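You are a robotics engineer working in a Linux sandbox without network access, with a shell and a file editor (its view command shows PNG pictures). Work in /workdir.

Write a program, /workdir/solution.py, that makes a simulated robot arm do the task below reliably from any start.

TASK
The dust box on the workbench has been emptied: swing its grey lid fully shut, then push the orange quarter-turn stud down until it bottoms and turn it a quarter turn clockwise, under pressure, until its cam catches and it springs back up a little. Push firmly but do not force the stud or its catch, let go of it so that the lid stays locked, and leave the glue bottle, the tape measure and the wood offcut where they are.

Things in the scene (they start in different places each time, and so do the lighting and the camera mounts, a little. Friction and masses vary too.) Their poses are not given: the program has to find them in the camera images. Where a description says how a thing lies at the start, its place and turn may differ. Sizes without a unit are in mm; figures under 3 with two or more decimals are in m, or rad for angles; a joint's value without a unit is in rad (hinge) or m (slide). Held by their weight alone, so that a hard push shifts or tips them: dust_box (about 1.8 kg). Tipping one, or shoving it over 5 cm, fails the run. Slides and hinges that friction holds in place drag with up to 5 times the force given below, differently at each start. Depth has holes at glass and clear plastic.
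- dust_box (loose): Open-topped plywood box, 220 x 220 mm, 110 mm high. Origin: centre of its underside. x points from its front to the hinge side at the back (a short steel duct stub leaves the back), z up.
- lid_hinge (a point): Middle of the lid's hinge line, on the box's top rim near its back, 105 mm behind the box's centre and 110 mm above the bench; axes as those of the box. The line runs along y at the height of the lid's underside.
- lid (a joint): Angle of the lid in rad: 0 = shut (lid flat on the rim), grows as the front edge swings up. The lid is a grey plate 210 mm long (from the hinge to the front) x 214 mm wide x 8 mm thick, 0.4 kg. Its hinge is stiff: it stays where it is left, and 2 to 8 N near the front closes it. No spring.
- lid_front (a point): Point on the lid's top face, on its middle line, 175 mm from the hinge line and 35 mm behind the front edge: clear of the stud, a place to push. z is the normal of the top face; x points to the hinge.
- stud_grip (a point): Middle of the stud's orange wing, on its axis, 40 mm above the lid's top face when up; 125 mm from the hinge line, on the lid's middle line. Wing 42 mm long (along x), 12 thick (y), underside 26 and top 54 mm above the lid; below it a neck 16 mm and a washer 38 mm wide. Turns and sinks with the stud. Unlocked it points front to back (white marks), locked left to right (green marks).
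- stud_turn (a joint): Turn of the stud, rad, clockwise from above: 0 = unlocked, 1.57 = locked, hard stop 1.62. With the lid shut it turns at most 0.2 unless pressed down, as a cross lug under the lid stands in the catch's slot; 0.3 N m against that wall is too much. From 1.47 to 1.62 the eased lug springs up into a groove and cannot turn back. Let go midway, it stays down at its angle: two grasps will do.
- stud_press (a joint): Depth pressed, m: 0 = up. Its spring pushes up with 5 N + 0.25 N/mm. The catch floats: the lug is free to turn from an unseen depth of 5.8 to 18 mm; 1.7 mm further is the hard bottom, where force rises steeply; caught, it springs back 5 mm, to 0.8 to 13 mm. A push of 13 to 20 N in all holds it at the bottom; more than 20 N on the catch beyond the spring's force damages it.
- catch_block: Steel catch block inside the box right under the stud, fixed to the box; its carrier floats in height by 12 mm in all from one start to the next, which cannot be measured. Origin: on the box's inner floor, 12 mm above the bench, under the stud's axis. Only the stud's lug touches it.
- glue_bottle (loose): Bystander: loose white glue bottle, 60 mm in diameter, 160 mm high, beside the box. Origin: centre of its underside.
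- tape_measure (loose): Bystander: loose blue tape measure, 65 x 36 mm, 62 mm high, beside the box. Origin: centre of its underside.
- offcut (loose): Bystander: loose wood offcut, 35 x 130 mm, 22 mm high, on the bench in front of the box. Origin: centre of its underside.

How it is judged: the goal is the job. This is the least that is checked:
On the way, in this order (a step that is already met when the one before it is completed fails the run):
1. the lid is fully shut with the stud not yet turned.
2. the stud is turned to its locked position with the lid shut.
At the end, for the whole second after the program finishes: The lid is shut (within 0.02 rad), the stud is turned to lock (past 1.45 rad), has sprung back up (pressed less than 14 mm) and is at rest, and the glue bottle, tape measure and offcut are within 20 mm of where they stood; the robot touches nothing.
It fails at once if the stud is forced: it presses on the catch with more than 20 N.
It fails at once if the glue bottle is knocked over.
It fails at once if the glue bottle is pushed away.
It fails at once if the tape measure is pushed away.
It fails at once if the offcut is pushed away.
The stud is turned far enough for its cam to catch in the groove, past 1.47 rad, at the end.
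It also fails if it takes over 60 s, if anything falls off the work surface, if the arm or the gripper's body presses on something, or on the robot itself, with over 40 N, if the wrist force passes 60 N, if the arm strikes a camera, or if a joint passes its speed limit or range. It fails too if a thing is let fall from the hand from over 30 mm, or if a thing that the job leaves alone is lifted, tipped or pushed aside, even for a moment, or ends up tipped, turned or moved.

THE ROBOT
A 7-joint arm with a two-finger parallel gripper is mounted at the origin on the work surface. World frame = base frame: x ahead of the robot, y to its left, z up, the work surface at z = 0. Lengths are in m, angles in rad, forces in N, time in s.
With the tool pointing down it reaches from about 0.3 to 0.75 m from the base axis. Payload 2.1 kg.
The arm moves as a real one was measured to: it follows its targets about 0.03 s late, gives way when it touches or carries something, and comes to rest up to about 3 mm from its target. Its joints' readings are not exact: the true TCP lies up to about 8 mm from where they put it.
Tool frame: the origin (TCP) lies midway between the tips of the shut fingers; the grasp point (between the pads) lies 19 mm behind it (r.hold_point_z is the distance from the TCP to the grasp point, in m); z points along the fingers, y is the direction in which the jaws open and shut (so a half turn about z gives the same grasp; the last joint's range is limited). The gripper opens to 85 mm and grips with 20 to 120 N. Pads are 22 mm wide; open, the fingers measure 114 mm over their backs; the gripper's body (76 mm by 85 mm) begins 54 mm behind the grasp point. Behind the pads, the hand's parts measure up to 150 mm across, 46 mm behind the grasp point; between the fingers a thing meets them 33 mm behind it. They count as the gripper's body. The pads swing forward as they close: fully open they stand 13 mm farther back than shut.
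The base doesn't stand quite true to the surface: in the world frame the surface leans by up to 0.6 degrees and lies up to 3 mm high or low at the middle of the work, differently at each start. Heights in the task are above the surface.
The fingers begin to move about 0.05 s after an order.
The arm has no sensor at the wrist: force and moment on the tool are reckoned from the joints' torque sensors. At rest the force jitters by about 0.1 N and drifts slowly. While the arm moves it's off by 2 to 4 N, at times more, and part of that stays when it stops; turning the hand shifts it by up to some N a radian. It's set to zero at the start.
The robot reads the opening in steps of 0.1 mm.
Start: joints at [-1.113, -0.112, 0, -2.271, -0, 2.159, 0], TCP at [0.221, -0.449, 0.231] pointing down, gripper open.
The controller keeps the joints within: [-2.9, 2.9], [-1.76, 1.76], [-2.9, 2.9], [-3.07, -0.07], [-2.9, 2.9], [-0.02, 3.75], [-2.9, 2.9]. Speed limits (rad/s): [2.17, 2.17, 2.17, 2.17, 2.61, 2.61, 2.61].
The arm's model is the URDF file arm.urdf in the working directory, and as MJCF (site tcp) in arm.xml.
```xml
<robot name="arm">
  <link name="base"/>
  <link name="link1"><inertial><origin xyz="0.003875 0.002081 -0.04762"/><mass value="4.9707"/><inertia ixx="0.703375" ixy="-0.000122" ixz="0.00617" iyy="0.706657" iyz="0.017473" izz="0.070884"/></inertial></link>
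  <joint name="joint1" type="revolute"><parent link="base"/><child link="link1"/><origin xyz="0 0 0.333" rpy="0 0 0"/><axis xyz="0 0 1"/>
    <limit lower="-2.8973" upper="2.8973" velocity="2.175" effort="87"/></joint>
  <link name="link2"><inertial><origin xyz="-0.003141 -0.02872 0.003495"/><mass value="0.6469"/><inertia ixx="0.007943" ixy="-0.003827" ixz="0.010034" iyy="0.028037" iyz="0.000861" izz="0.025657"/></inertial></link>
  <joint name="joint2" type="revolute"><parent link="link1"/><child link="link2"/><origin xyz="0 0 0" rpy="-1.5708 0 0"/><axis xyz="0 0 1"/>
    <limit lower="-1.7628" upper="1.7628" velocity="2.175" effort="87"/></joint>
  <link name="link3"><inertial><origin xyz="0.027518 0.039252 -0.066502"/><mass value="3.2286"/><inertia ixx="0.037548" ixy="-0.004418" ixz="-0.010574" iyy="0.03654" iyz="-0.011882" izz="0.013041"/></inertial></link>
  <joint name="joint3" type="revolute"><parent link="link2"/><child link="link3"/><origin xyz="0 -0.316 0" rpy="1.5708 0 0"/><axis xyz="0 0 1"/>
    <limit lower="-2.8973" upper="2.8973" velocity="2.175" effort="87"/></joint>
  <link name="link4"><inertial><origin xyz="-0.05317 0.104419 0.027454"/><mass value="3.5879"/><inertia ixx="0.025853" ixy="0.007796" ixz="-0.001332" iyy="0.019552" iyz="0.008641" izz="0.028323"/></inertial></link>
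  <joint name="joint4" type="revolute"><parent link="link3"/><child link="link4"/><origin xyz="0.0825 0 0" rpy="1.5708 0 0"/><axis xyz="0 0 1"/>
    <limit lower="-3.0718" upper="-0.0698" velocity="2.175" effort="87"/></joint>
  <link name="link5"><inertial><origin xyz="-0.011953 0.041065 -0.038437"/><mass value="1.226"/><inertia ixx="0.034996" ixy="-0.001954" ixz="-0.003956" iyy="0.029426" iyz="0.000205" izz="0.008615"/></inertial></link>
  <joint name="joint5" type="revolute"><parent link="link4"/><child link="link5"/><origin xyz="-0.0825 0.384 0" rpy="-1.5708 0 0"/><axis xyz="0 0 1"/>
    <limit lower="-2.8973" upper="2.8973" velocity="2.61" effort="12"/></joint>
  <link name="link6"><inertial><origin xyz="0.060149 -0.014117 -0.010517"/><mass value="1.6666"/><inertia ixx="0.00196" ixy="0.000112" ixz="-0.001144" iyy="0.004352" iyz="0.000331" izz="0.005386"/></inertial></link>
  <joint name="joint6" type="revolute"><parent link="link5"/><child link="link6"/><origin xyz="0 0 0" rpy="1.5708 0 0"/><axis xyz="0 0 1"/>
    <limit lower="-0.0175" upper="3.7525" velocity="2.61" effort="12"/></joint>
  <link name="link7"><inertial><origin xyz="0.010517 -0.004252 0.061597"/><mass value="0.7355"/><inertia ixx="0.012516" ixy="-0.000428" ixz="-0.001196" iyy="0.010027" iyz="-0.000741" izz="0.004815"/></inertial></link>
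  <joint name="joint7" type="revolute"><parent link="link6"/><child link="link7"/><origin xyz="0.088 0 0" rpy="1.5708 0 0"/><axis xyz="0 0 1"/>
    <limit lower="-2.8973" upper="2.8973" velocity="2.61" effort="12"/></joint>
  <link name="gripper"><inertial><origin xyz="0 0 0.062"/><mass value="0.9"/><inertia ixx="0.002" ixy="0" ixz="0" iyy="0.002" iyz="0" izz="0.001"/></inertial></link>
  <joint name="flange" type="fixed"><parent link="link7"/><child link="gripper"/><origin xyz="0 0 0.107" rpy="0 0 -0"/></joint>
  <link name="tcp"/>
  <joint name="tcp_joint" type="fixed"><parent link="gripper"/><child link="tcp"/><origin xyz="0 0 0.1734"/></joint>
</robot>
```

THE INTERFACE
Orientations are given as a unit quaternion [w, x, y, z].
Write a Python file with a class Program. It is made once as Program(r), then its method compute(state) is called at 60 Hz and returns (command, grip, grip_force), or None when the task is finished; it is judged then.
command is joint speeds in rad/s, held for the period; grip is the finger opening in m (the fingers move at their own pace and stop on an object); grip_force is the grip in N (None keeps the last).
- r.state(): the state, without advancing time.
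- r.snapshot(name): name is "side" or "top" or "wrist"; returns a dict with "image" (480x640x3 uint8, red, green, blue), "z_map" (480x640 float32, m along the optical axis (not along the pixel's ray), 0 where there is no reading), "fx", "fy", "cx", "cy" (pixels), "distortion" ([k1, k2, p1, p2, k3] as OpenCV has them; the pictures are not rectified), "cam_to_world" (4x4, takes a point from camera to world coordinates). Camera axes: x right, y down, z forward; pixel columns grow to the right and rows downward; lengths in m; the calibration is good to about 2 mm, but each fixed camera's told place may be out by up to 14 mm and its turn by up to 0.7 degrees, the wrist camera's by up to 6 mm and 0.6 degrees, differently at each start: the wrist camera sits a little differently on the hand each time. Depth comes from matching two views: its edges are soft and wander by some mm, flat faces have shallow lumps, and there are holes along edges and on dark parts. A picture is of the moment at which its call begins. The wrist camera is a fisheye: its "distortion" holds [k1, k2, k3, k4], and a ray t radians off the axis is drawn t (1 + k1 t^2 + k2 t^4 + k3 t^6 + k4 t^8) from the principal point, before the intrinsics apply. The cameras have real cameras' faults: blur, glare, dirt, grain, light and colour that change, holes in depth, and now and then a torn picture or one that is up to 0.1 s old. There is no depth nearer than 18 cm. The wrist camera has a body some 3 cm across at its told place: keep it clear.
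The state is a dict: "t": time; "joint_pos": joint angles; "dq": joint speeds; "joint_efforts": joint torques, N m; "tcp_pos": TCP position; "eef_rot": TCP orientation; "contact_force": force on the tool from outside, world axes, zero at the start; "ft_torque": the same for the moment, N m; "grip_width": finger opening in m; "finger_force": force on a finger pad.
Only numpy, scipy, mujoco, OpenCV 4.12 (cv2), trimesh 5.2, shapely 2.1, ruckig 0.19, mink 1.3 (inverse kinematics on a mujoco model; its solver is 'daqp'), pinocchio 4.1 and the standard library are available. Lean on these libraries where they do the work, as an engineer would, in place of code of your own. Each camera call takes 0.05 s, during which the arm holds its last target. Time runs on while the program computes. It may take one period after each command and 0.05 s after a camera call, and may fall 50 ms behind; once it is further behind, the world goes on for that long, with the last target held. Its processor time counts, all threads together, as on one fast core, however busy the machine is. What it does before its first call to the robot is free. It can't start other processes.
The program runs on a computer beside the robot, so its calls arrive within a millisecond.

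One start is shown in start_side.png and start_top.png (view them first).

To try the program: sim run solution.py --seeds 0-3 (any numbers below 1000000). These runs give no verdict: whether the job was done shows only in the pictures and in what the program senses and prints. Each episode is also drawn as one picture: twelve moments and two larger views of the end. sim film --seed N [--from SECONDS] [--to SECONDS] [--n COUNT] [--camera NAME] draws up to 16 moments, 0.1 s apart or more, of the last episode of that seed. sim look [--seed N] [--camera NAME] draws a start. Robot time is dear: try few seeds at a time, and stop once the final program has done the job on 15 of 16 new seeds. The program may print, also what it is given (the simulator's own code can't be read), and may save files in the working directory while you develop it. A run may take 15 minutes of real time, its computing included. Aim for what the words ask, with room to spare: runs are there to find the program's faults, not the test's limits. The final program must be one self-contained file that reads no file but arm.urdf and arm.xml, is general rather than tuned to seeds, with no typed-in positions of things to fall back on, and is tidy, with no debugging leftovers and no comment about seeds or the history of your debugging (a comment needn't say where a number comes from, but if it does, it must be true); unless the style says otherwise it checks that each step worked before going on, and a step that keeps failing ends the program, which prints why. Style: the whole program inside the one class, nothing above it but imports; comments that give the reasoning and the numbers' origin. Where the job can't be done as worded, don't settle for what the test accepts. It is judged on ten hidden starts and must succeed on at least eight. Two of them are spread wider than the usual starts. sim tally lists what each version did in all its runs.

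View /workdir/start_side.png

View /workdir/start_top.png

```bash
cd /workdir; ls -la; cat arm.xml; sim --help; nproc
```

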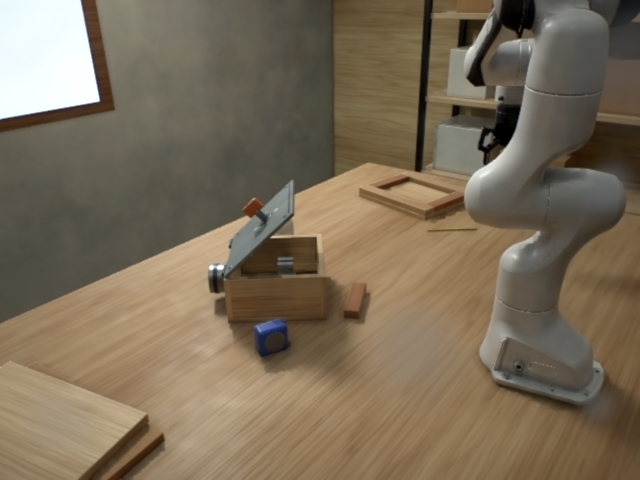

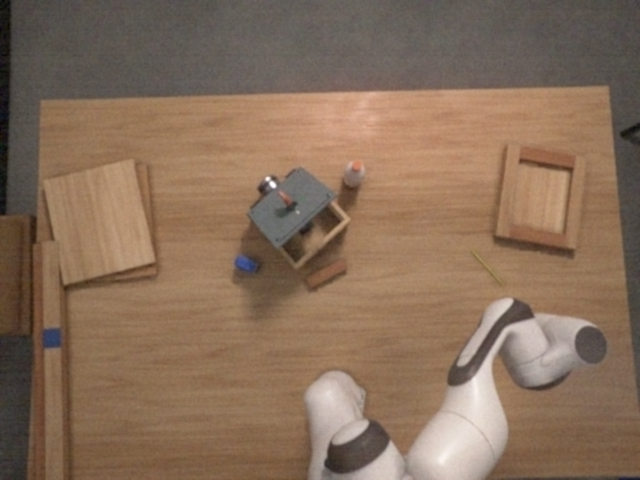

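```text
total 656
drwxr-xr-x  3 agent agent   4096 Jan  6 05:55 .
drwxr-xr-x 23 root  root    4096 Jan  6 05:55 ..
-rw-r--r--  1 agent agent   3563 Jan  1  1970 arm.urdf
-rw-r--r--  1 agent agent   2533 Jan  1  1970 arm.xml
drwxr-xr-x  2 agent agent   4096 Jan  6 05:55 pics
-rw-r--r--  1 agent agent 311237 Jan  1  1970 start_side.png
-rw-r--r--  1 agent agent 338102 Jan  1  1970 start_top.png
<mujoco model="arm">
  <compiler angle="radian" eulerseq="XYZ"/>
  <worldbody>
    <body name="link1" pos="0 0 0.333" euler="0 0 0">
      <joint name="joint1" axis="0 0 1" range="-2.8973 2.8973" armature="0.123"/>
      <inertial pos="0.003875 0.002081 -0.04762" mass="4.9707" fullinertia="0.703375 0.706657 0.070884 -0.000122 0.00617 0.017473"/>
      <body name="link2" pos="0 0 0" euler="-1.5708 0 0">
        <joint name="joint2" axis="0 0 1" range="-1.7628 1.7628" armature="0.0255"/>
        <inertial pos="-0.003141 -0.02872 0.003495" mass="0.6469" fullinertia="0.007943 0.028037 0.025657 -0.003827 0.010034 0.000861"/>
        <body name="link3" pos="0 -0.316 0" euler="1.5708 0 0">
          <joint name="joint3" axis="0 0 1" range="-2.8973 2.8973" armature="0.111"/>
          <inertial pos="0.027518 0.039252 -0.066502" mass="3.2286" fullinertia="0.037548 0.03654 0.013041 -0.004418 -0.010574 -0.011882"/>
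          <body name="link4" pos="0.0825 0 0" euler="1.5708 0 0">
            <joint name="joint4" axis="0 0 1" range="-3.0718 -0.0698" armature="0.152"/>
            <inertial pos="-0.05317 0.104419 0.027454" mass="3.5879" fullinertia="0.025853 0.019552 0.028323 0.007796 -0.001332 0.008641"/>
            <body name="link5" pos="-0.0825 0.384 0" euler="-1.5708 0 0">
              <joint name="joint5" axis="0 0 1" range="-2.8973 2.8973" armature="0.0913"/>
              <inertial pos="-0.011953 0.041065 -0.038437" mass="1.226" fullinertia="0.034996 0.029426 0.008615 -0.001954 -0.003956 0.000205"/>
              <body name="link6" pos="0 0 0" euler="1.5708 0 0">
                <joint name="joint6" axis="0 0 1" range="-0.0175 3.7525" armature="0.111"/>
                <inertial pos="0.060149 -0.014117 -0.010517" mass="1.6666" fullinertia="0.00196 0.004352 0.005386 0.000112 -0.001144 0.000331"/>
                <body name="link7" pos="0.088 0 0" euler="1.5708 0 0">
                  <joint name="joint7" axis="0 0 1" range="-2.8973 2.8973" armature="0.0353"/>
                  <inertial pos="0.010517 -0.004252 0.061597" mass="0.7355" fullinertia="0.012516 0.010027 0.004815 -0.000428 -0.001196 -0.000741"/>
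                  <body name="gripper" pos="0 0 0.107" euler="0 0 -0">
                    <inertial pos="0 0 0.062" mass="0.9" diaginertia="0.002 0.002 0.001"/>
                    <site name="tcp" pos="0 0 0.1734"/>
                  </body>
                </body>
              </body>
            </body>
          </body>
        </body>
      </body>
    </body>
  </worldbody>
</mujoco>usage: sim [-h] {run,look,film,tally} ...

positional arguments:
  {run,look,film,tally}

options:
  -h, --help            show this help message and exit
4
```

```bash
cd /workdir; sim run --help; sim look --help; sim film --help; sim tally --help; ls pics; python -c "import matplotlib; print(matplotlib.__version__)"; python -V
for s in 1 2 3 4 5 6; do sim look --seed $s --camera top;  sim look --seed $s --camera side; done; sim look --seed 1 --camera wrist; ls pics
```

```text
usage: sim run [-h] [--seeds SEEDS] [--film] program

positional arguments:
  program

options:
  -h, --help     show this help message and exit
  --seeds SEEDS
  --film
usage: sim look [-h] [--seed SEED] [--camera CAMERA]

options:
  -h, --help       show this help message and exit
  --seed SEED
  --camera CAMERA
usage: sim film [-h] [--seed SEED] [--from START] [--to STOP] [--n N]
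                [--camera CAMERA]

options:
  -h, --help       show this help message and exit
  --seed SEED
  --from START
  --to STOP
  --n N
  --camera CAMERA
usage: sim tally [-h] [program]

positional arguments:
  program

options:
  -h, --help  show this help message and exit
Python 3.13.15
picture: /workdir/pics/look_1.png
picture: /workdir/pics/look_2.png
picture: /workdir/pics/look_3.png
picture: /workdir/pics/look_4.png
picture: /workdir/pics/look_5.png
picture: /workdir/pics/look_6.png
picture: /workdir/pics/look_7.png
picture: /workdir/pics/look_8.png
picture: /workdir/pics/look_9.png
picture: /workdir/pics/look_10.png
picture: /workdir/pics/look_11.png
picture: /workdir/pics/look_12.png
picture: /workdir/pics/look_13.png
look_1.png
look_10.png
look_11.png
look_12.png
look_13.png
look_2.png
look_3.png
look_4.png
look_5.png
look_6.png
look_7.png
look_8.png
look_9.png
Traceback (most recent call last):
  File "<string>", line 1, in <module>
    import matplotlib; print(matplotlib.__version__)
    ^^^^^^^^^^^^^^^^^
ModuleNotFoundError: No module named 'matplotlib'
```

```bash
cd /workdir; for s in 7 8 9 10 11 12; do sim look --seed $s --camera top; done >/dev/null; python -c "
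import cv2,numpy as np
L=lambda i:cv2.imread(f'pics/look_{i}.png')
print(L(1).shape)
t=[L(i)[80:380,130:500] for i in (1,3,5,7,9,11,14,15,16,17,18,19)]
cv2.imwrite('m1.png',np.vstack([np.hstack(t[i:i+4]) for i in (0,4,8)]))
t=[L(i)[100:420,100:560] for i in (2,4,6,8,10,12)]
cv2.imwrite('m2.png',np.vstack([np.hstack(t[i:i+3]) for i in (0,3)]))
"
```

View /workdir/m1.png

View /workdir/m2.png

View /workdir/pics/look_13.png

```text
(480, 640, 3)
```

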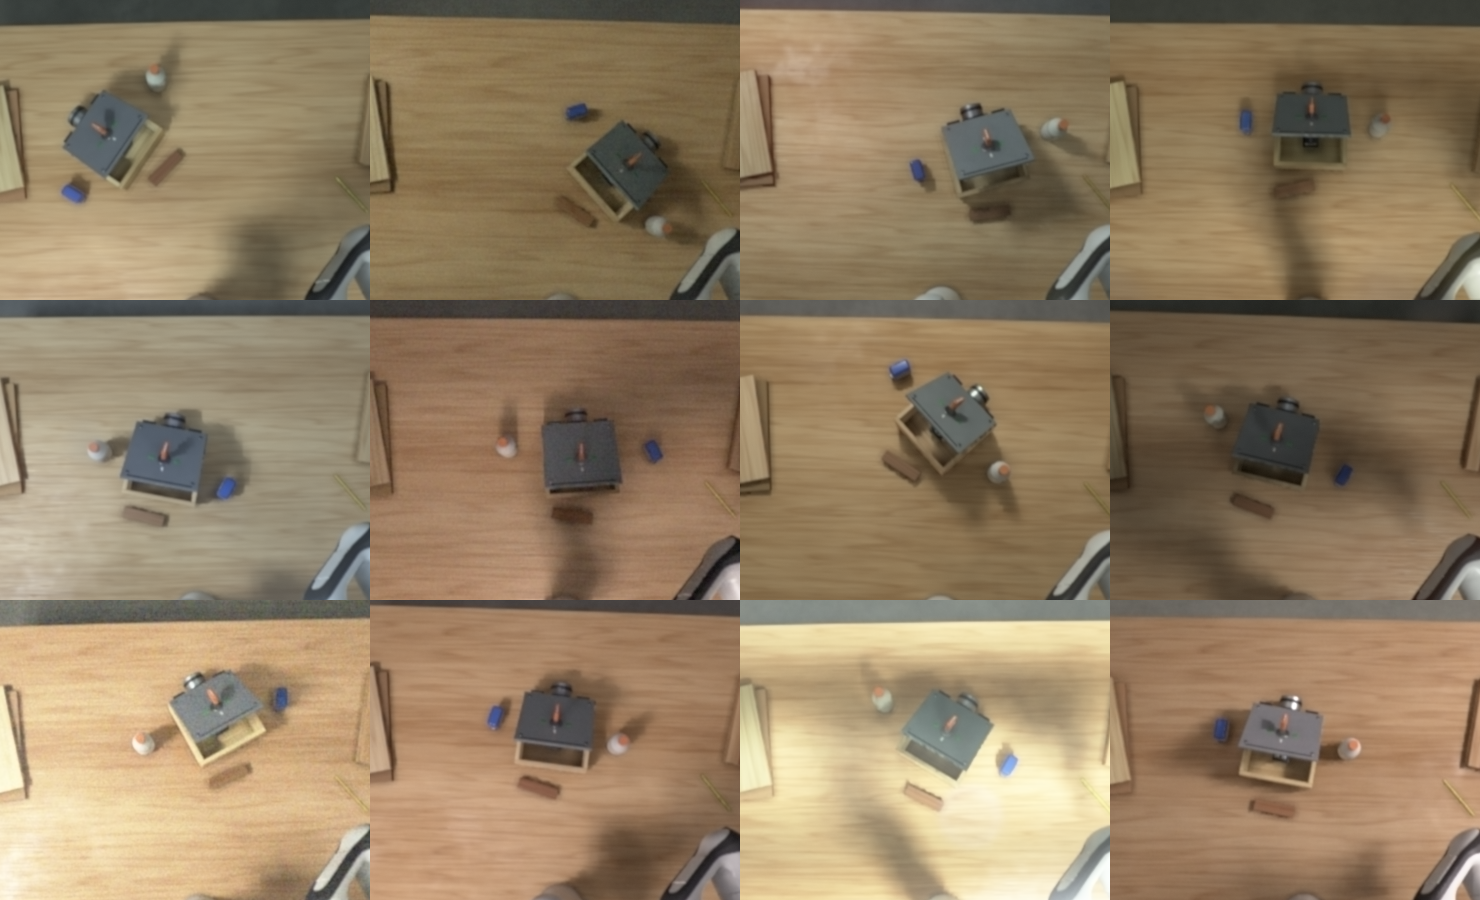

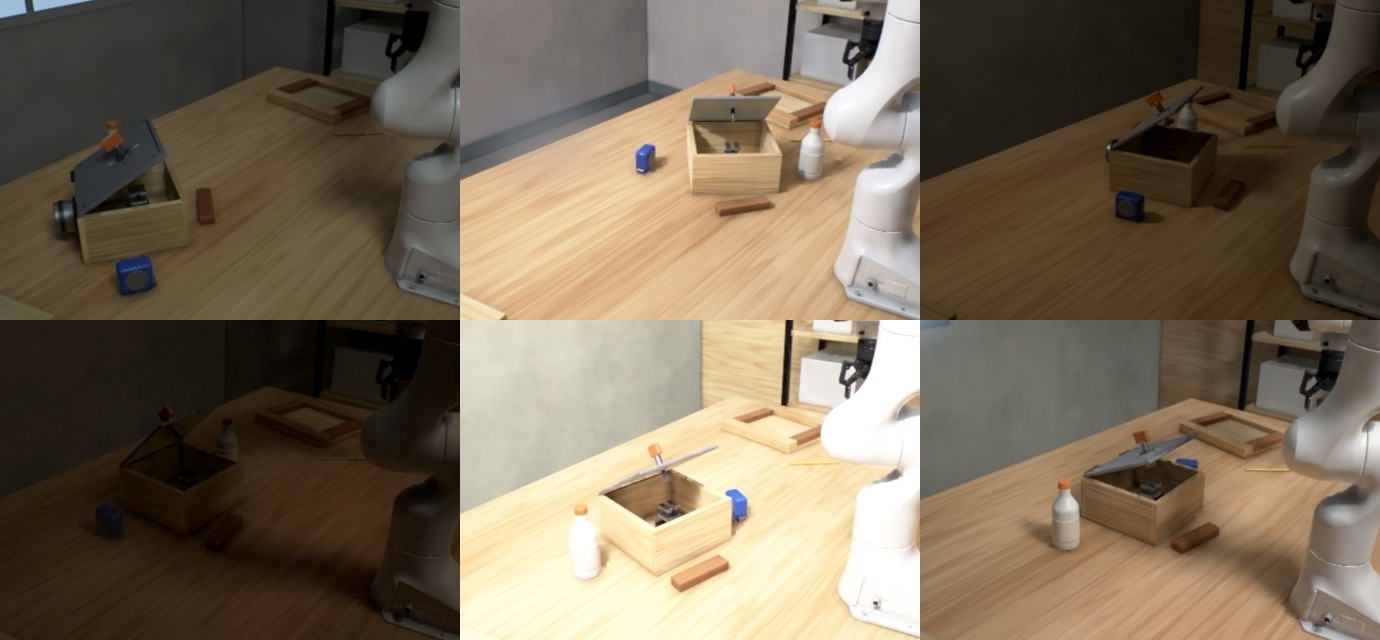

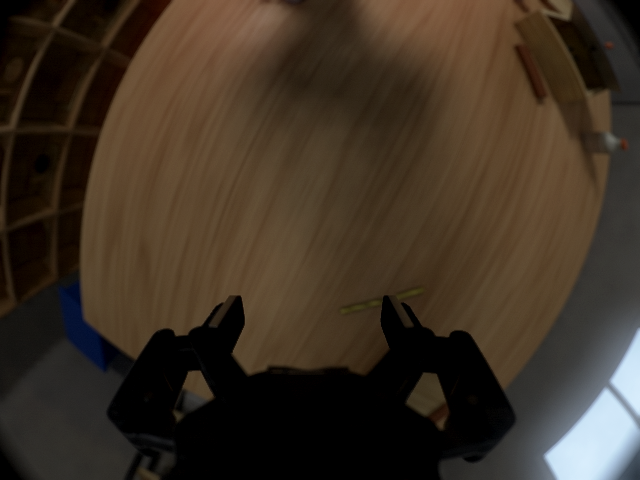

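```bash
cd /workdir; mkdir -p data; cat > grab.py <<'E'
import pickle, glob, numpy as np
class Program:
    def __init__(s,r): s.r=r
    def compute(s,st):
        d={'state':st}
        for n in ('top','side','wrist'): d[n]=[s.r.snapshot(n) for _ in range(3 if n!='wrist' else 1)]
        import time
        fn='data/g_%d.pkl'%int(abs(d['top'][0]['cam_to_world'][0,3]*1e9)%1e6)
        pickle.dump(d,open(fn,'wb')); print(fn, s.r.hold_point_z, [a for a in dir(s.r) if a[0]!='_'])
        return None
E
time sim run grab.py --seeds 1-8; ls data
```

```text
seed 1: ran (1.65 s)
  peaks (forces smoothed over 0.04 s; joint_speed as a share of its limit): {'wrist_N': 0.05, 'joint_speed': 0.0}
  printed:
    data/g_387392.pkl 0.0187 ['MotionError', 'hold_point_z', 'snapshot', 'state']
seed 2: ran (1.65 s)
  peaks (forces smoothed over 0.04 s; joint_speed as a share of its limit): {'wrist_N': 0.05, 'joint_speed': 0.0}
  printed:
    data/g_978398.pkl 0.0187 ['MotionError', 'hold_point_z', 'snapshot', 'state']
seed 3: ran (1.65 s)
  peaks (forces smoothed over 0.04 s; joint_speed as a share of its limit): {'wrist_N': 0.11, 'joint_speed': 0.0}
  printed:
    data/g_742661.pkl 0.0187 ['MotionError', 'hold_point_z', 'snapshot', 'state']
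seed 4: ran (1.65 s)
  peaks (forces smoothed over 0.04 s; joint_speed as a share of its limit): {'wrist_N': 0.06, 'joint_speed': 0.0}
  printed:
    data/g_777206.pkl 0.0187 ['MotionError', 'hold_point_z', 'snapshot', 'state']
seed 5: ran (1.65 s)
  peaks (forces smoothed over 0.04 s; joint_speed as a share of its limit): {'wrist_N': 0.05, 'joint_speed': 0.0}
  printed:
    data/g_340023.pkl 0.0187 ['MotionError', 'hold_point_z', 'snapshot', 'state']
seed 6: ran (1.65 s)
  peaks (forces smoothed over 0.04 s; joint_speed as a share of its limit): {'wrist_N': 0.04, 'joint_speed': 0.0}
  printed:
    data/g_525770.pkl 0.0187 ['MotionError', 'hold_point_z', 'snapshot', 'state']
seed 7: ran (1.65 s)
  peaks (forces smoothed over 0.04 s; joint_speed as a share of its limit): {'wrist_N': 0.04, 'joint_speed': 0.0}
  printed:
    data/g_380933.pkl 0.0187 ['MotionError', 'hold_point_z', 'snapshot', 'state']
seed 8: ran (1.65 s)
  peaks (forces smoothed over 0.04 s; joint_speed as a share of its limit): {'wrist_N': 0.05, 'joint_speed': 0.0}
  printed:
    data/g_711888.pkl 0.0187 ['MotionError', 'hold_point_z', 'snapshot', 'state']
8 run
g_340023.pkl
g_380933.pkl
g_387392.pkl
g_525770.pkl
g_711888.pkl
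g_742661.pkl
g_777206.pkl
g_978398.pkl

real	0m35.584s
user	0m0.058s
sys	0m0.016s
```

```bash
cd /workdir/data; i=1; for f in 387392 978398 742661 777206 340023 525770 380933 711888; do mv g_$f.pkl s$i.pkl; i=$((i+1)); done; cd ..; cat > v1.py <<'E'
import pickle,numpy as np,cv2
from scipy.spatial.transform import Rotation as R
np.set_printoptions(precision=4,suppress=True,linewidth=150)
d=pickle.load(open('data/s1.pkl','rb'))
print(d['state'])
for n in ('top','side','wrist'):
    print(n,{k:v for k,v in d[n][0].items() if k not in('image','z_map')})
def cloud(s):
    K=np.array([[s['fx'],0,s['cx']],[0,s['fy'],s['cy']],[0,0,1]])
    uv=np.stack(np.meshgrid(np.arange(640),np.arange(480)),-1).reshape(-1,1,2).astype(np.float32)
    xy=cv2.undistortPoints(uv,K,np.array(s['distortion'])).reshape(480,640,2)
    P=np.dstack([xy,np.ones((480,640))])*s['z_map'][...,None]
    T=np.array(s['cam_to_world']);return P@T[:3,:3].T+T[:3,3]
ims=[];ims2=[]
for i in range(1,9):
    d=pickle.load(open(f'data/s{i}.pkl','rb'))
    st=d['state'];T=np.eye(4);T[:3,:3]=R.from_quat(st['eef_rot'],scalar_first=True).as_matrix();T[:3,3]=st['tcp_pos']
    if i<3:print(np.linalg.inv(T)@d['wrist'][0]['cam_to_world'])
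    for n,L in(('top',ims),('side',ims2)):
        s=d[n][0];P=cloud(s)
        h=cv2.applyColorMap(np.clip((P[...,2]+.02)/.34*255,0,255).astype(np.uint8),cv2.COLORMAP_TURBO);h[s['z_map']==0]=0
        L.append(cv2.resize(h[110:330,170:480],None,fx=1.3,fy=1.3,interpolation=0) if n=='top' else h[120:400,140:540])
cv2.imwrite('m1.png',np.vstack([np.hstack(L[i:i+4]) for L in (ims,) for i in (0,4)]))
cv2.imwrite('m2.png',np.vstack([np.hstack(L[i:i+4]) for L in (ims2,) for i in (0,4)]))
E
python v1.py
```

View /workdir/m1.png

View /workdir/m2.png

```text
{'t': 0.0, 'joint_pos': array([-1.113 , -0.1122,  0.    , -2.2727, -0.    ,  2.1587, -0.    ]), 'dq': array([-0.0009,  0.0005,  0.001 ,  0.0008,  0.0004,  0.0002,  0.0005]), 'joint_efforts': array([  0.1782, -26.3427,   0.1166,  23.2475,   0.6081,   2.7526,  -0.0505]), 'tcp_pos': array([ 0.2206, -0.4477,  0.2307]), 'eef_rot': array([-0.0004,  0.8491, -0.5282, -0.0008]), 'contact_force': array([0., 0., 0.]), 'ft_torque': array([ 0.0044, -0.0101,  0.003 ]), 'finger_force': 0.0, 'grip_width': 0.085344}
top {'fx': 426.15999999999997, 'fy': 426.15999999999997, 'cx': 319.5, 'cy': 239.5, 'distortion': array([-0.05,  0.06,  0.  ,  0.  ,  0.  ]), 'cam_to_world': array([[-0.0199, -0.995 ,  0.0982,  0.3544],
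       [-0.9998,  0.0205,  0.0057,  0.0341],
       [-0.0077, -0.0981, -0.9952,  1.3775],
       [ 0.    ,  0.    ,  0.    ,  1.    ]])}
side {'fx': 537.64, 'fy': 537.64, 'cx': 319.5, 'cy': 239.5, 'distortion': array([0., 0., 0., 0., 0.]), 'cam_to_world': array([[-0.7776, -0.2595,  0.5726, -0.2382],
       [-0.6286,  0.3363, -0.7013,  0.9071],
       [-0.0106, -0.9053, -0.4246,  0.6781],
       [ 0.    ,  0.    ,  0.    ,  1.    ]])}
wrist {'fx': 246.68800000000002, 'fy': 246.68000000000004, 'cx': 319.104, 'cy': 249.38000000000002, 'distortion': array([-0.0226,  0.0027, -0.0017, -0.    ]), 'cam_to_world': array([[ 0.8967,  0.4236,  0.128 ,  0.189 ],
       [ 0.4426, -0.8583, -0.2597, -0.3808],
       [-0.0002,  0.2895, -0.9572,  0.3729],
       [ 0.    ,  0.    ,  0.    ,  1.    ]])}
[[-0.0006  0.9567  0.2912 -0.0743]
 [-1.     -0.0006 -0.0001 -0.0013]
 [ 0.0001 -0.2912  0.9567 -0.142 ]
 [ 0.      0.      0.      1.    ]]
[[-0.0006  0.9567  0.2912 -0.0743]
 [-1.     -0.0006 -0.0001 -0.0013]
 [ 0.0001 -0.2912  0.9567 -0.142 ]
 [ 0.      0.      0.      1.    ]]
```

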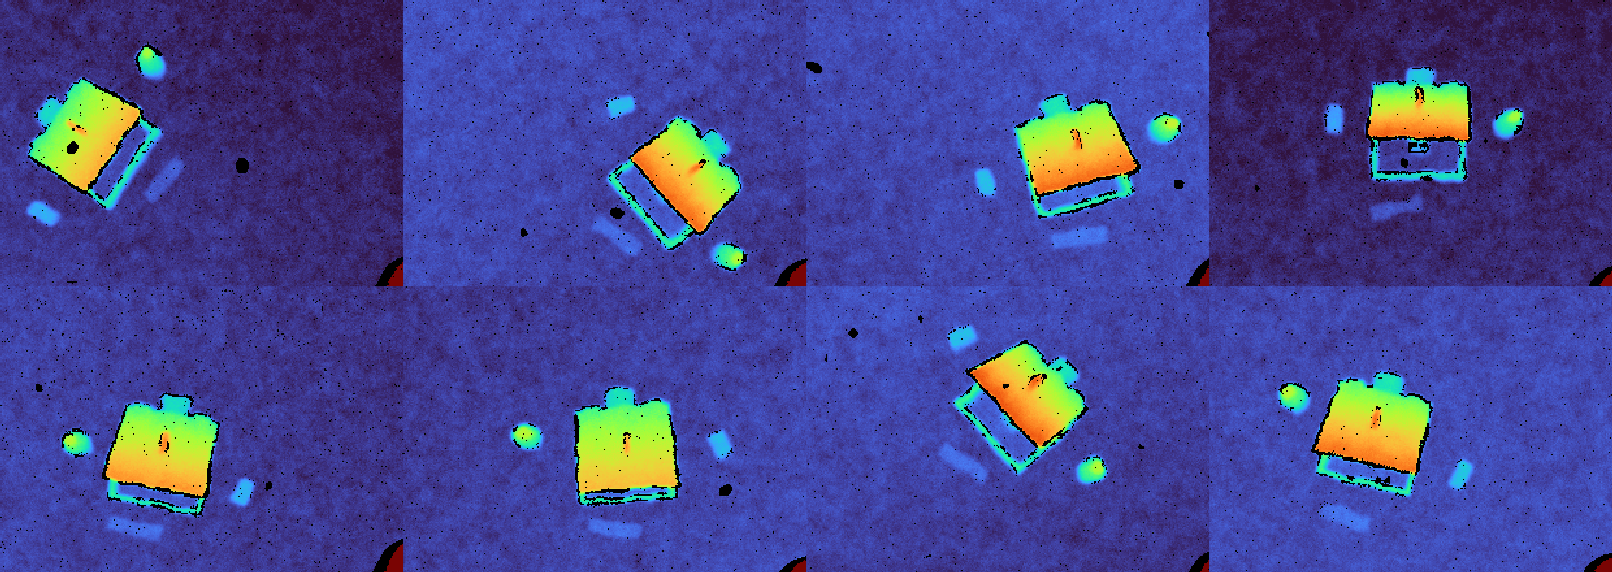

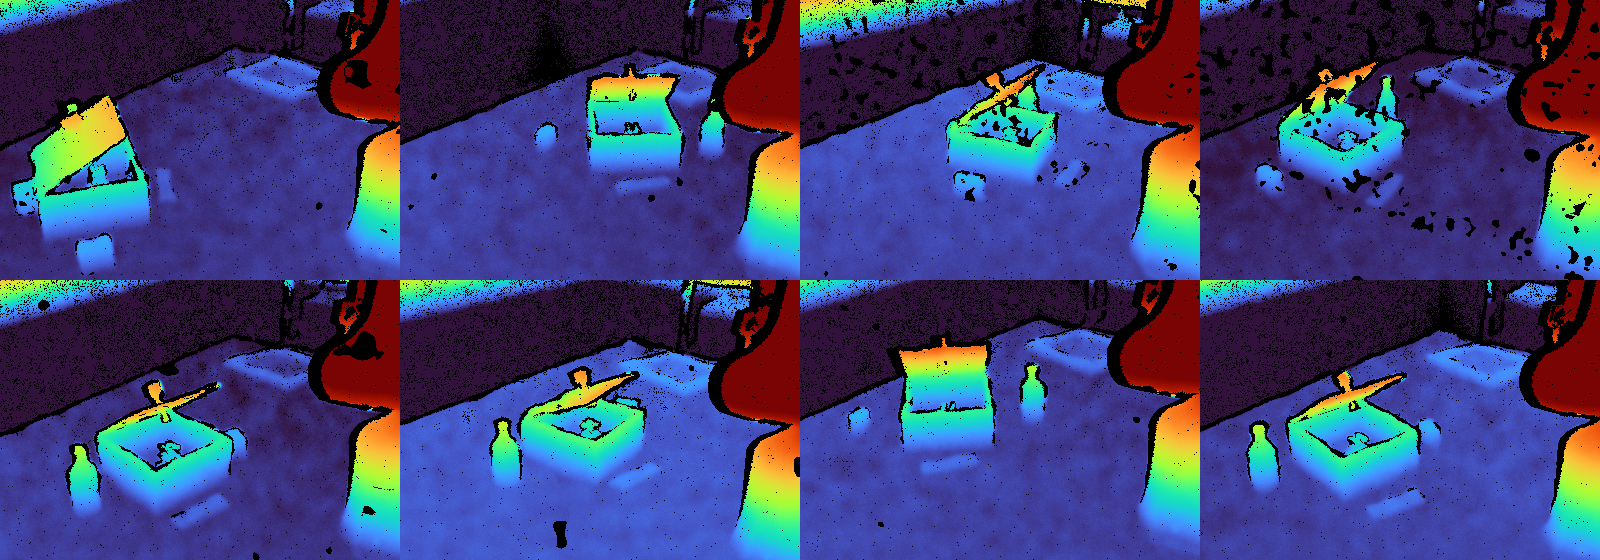

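```bash
cd /workdir; cat > base.py <<'E'
import cv2
import mink
import mujoco
import numpy as np
import ruckig
from scipy.optimize import least_squares
from scipy.spatial.transform import Rotation


class Program:
    DT = 1 / 60
    BOX_H = 0.110
    LID_LEN, LID_WIDTH, LID_THICK = 0.210, 0.214, 0.008
    STUD_R = 0.125

    class Failure(Exception):
        pass

    def __init__(self, r):
        self.r = r
        cv2.setNumThreads(1)
        self.model = mujoco.MjModel.from_xml_path("arm.xml")
        self.config = mink.Configuration(self.model)
        self.tool_task = mink.FrameTask("tcp", "site", position_cost=1.0, orientation_cost=0.5)
        self.posture_task = mink.PostureTask(self.model, cost=[0, 0, 0.02, 0, 0, 0, 0])
        self.posture_task.set_target(np.zeros(7))
        self.limits = [mink.ConfigurationLimit(self.model, min_distance_from_limits=0.03),
                       mink.VelocityLimit(self.model, {f"joint{i}": 1.6 if i < 5 else 2.1 for i in range(1, 8)})]
        self.rng = np.random.default_rng(0)
        self.ray_cache = {}
        self.grip, self.grip_force = 0.085, 40.0
        self.state = None
        self.steps = self.job()

    def compute(self, state):
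        self.state = state
        try:
            return next(self.steps), self.grip, self.grip_force
        except StopIteration:
            return None

    # motion
    def start(self):
        self.config.update(np.array(self.state["joint_pos"]))
        T = self.config.get_transform_frame_to_world("tcp", "site").as_matrix()
        self.pose = np.r_[T[:3, 3], np.arctan2(T[1, 0], T[0, 0])]

    def servo(self, pose):
        self.pose = np.array(pose, float)
        rot = mink.SO3.from_z_radians(self.pose[3]) @ mink.SO3.from_x_radians(np.pi)
        self.tool_task.set_target(mink.SE3.from_rotation_and_translation(rot, self.pose[:3]))
        dq = mink.solve_ik(self.config, [self.tool_task, self.posture_task], self.DT, "daqp", damping=1e-5, limits=self.limits)
        self.config.integrate_inplace(dq, self.DT)
        return dq

    def profile(self, start, goal, speed, accel):
        n = len(start)
        inp, traj = ruckig.InputParameter(n), ruckig.Trajectory(n)
        inp.current_position, inp.target_position = list(start), list(goal)
        inp.max_velocity, inp.max_acceleration = list(speed), list(accel)
        inp.max_jerk = [6 * a for a in accel]
        inp.synchronization = ruckig.Synchronization.Phase
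        ruckig.Ruckig(n).calculate(inp, traj)
        for t in np.arange(self.DT, traj.duration + self.DT, self.DT):
            yield np.array(traj.at_time(min(t, traj.duration))[0])

    def move(self, goal, speed=0.35):
        for pose in self.profile(self.pose, goal, [speed] * 3 + [1.6], [0.8] * 3 + [4.0]):
            yield self.servo(pose)

    def wait(self, seconds):
        for _ in range(round(seconds / self.DT)):
            yield self.servo(self.pose)

    # vision
    def rays(self, name, shot):
        if name not in self.ray_cache:
            K = np.array([[shot["fx"], 0, shot["cx"]], [0, shot["fy"], shot["cy"]], [0, 0, 1]])
            h, w = shot["z_map"].shape
            uv = np.dstack(np.meshgrid(np.arange(w), np.arange(h))).reshape(-1, 1, 2).astype(np.float32)
            undistort = cv2.fisheye.undistortPoints if name == "wrist" else cv2.undistortPoints
            xy = undistort(uv, K, np.asarray(shot["distortion"], float)).reshape(h, w, 2)
            self.ray_cache[name] = np.dstack([xy, np.ones((h, w), np.float32)])
        return self.ray_cache[name]

    def cloud(self, name, shot):
        T = np.asarray(shot["cam_to_world"], np.float32)
        points = (self.rays(name, shot) * shot["z_map"][..., None]) @ T[:3, :3].T + T[:3, 3]
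        points[shot["z_map"] <= 0] = np.nan
        return points

    def fit_plane(self, points, tol):
        points = points[self.rng.choice(len(points), min(len(points), 2500), replace=False)].astype(float)
        a, b, c = points[self.rng.integers(len(points), size=(3, 120))]
        normals = np.cross(b - a, c - a)
        size = np.linalg.norm(normals, axis=1)
        a, normals = a[size > 1e-6], normals[size > 1e-6] / size[size > 1e-6, None]
        near = np.abs(points @ normals.T - np.sum(a * normals, axis=1)) < tol
        near = near[:, near.sum(axis=0).argmax()]
        for _ in range(3):
            centre = points[near].mean(axis=0)
            normal = np.linalg.svd(points[near] - centre, full_matrices=False)[2][2]
            near = np.abs((points - centre) @ normal) < tol
        return centre, normal * np.sign(normal[2])

    def lids(self, name, shot, tol):
        P = self.cloud(name, shot)
        reach = np.hypot(P[..., 0], P[..., 1])
        area = (P[..., 0] > 0.15) & (reach > 0.2) & (reach < 0.95)
        c, n = self.fit_plane(P[area & (np.abs(P[..., 2]) < 0.05)], tol)
        h = (P - c.astype(np.float32)) @ n.astype(np.float32)
        mask = (area & (h > 0.10) & (h < 0.35)).astype(np.uint8)
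        count, labels, stats, _ = cv2.connectedComponentsWithStats(mask)
        out = []
        for k in np.argsort(-stats[1:, 4])[:4] + 1:
            if stats[k, 4] < 500: break
            blob = labels == k
            pc, pn = self.fit_plane(P[blob], tol)
            on = (blob & (np.abs((P - pc) @ pn) < 1.5 * tol)).astype(np.uint8)
            on = cv2.morphologyEx(on, cv2.MORPH_CLOSE, np.ones((3, 3)))
            on = cv2.morphologyEx(on, cv2.MORPH_OPEN, np.ones((5, 5)))
            if not on.any(): continue
            _, lab, st, _ = cv2.connectedComponentsWithStats(on)
            on = lab == 1 + st[1:, 4].argmax()
            T = np.asarray(shot["cam_to_world"])
            d = self.rays(name, shot)[on] @ T[:3, :3].T
            pts = T[:3, 3] + d * (((pc - T[:3, 3]) @ pn) / (d @ pn))[:, None]
            tilt = Rotation.align_vectors([pn], [[0, 0, 1]])[0].as_matrix()
            flat = (pts - pc) @ tilt[:, :2]
            mid, size, ang = cv2.minAreaRect(flat.astype(np.float32))
            centre = pc + tilt[:, :2] @ mid
            out.append(dict(centre=centre, size=np.array(size), ang=ang, angle=np.arccos(pn @ n), yaw=np.degrees(np.arctan2(*(pn - n * (pn @ n))[[1, 0]])), h=(centre - c) @ n, n=n, bench=centre[2] - (centre - c) @ n, on=on, pn=pn, pc=pc))
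        return out
E
cat > v2.py <<'E'
import pickle,numpy as np,cv2,time
from base import Program
np.set_printoptions(precision=4,suppress=True,linewidth=170)
p=Program(None)
for i in range(1,9):
    d=pickle.load(open(f'data/s{i}.pkl','rb'))
    for s in d['top'][:2]:
        t=time.time();o=p.lids('top',s,0.006);t=time.time()-t
        for l in o: print(i,'%.2f'%t,l['centre'],l['size'],'ang %.1f yaw %.1f angle %.3f h %.4f exp %.4f bench %.4f'%(l['ang'],l['yaw'],l['angle'],l['h'],.11+.105*np.sin(l['angle'])+.008*np.cos(l['angle']),l['bench']),l['n'])
E
python v2.py
```

```text
Traceback (most recent call last):
  File "/workdir/v2.py", line 4, in <module>
    p=Program(None)
  File "/workdir/base.py", line 33, in __init__
    self.steps = self.job()
                 ^^^^^^^^
AttributeError: 'Program' object has no attribute 'job'
```

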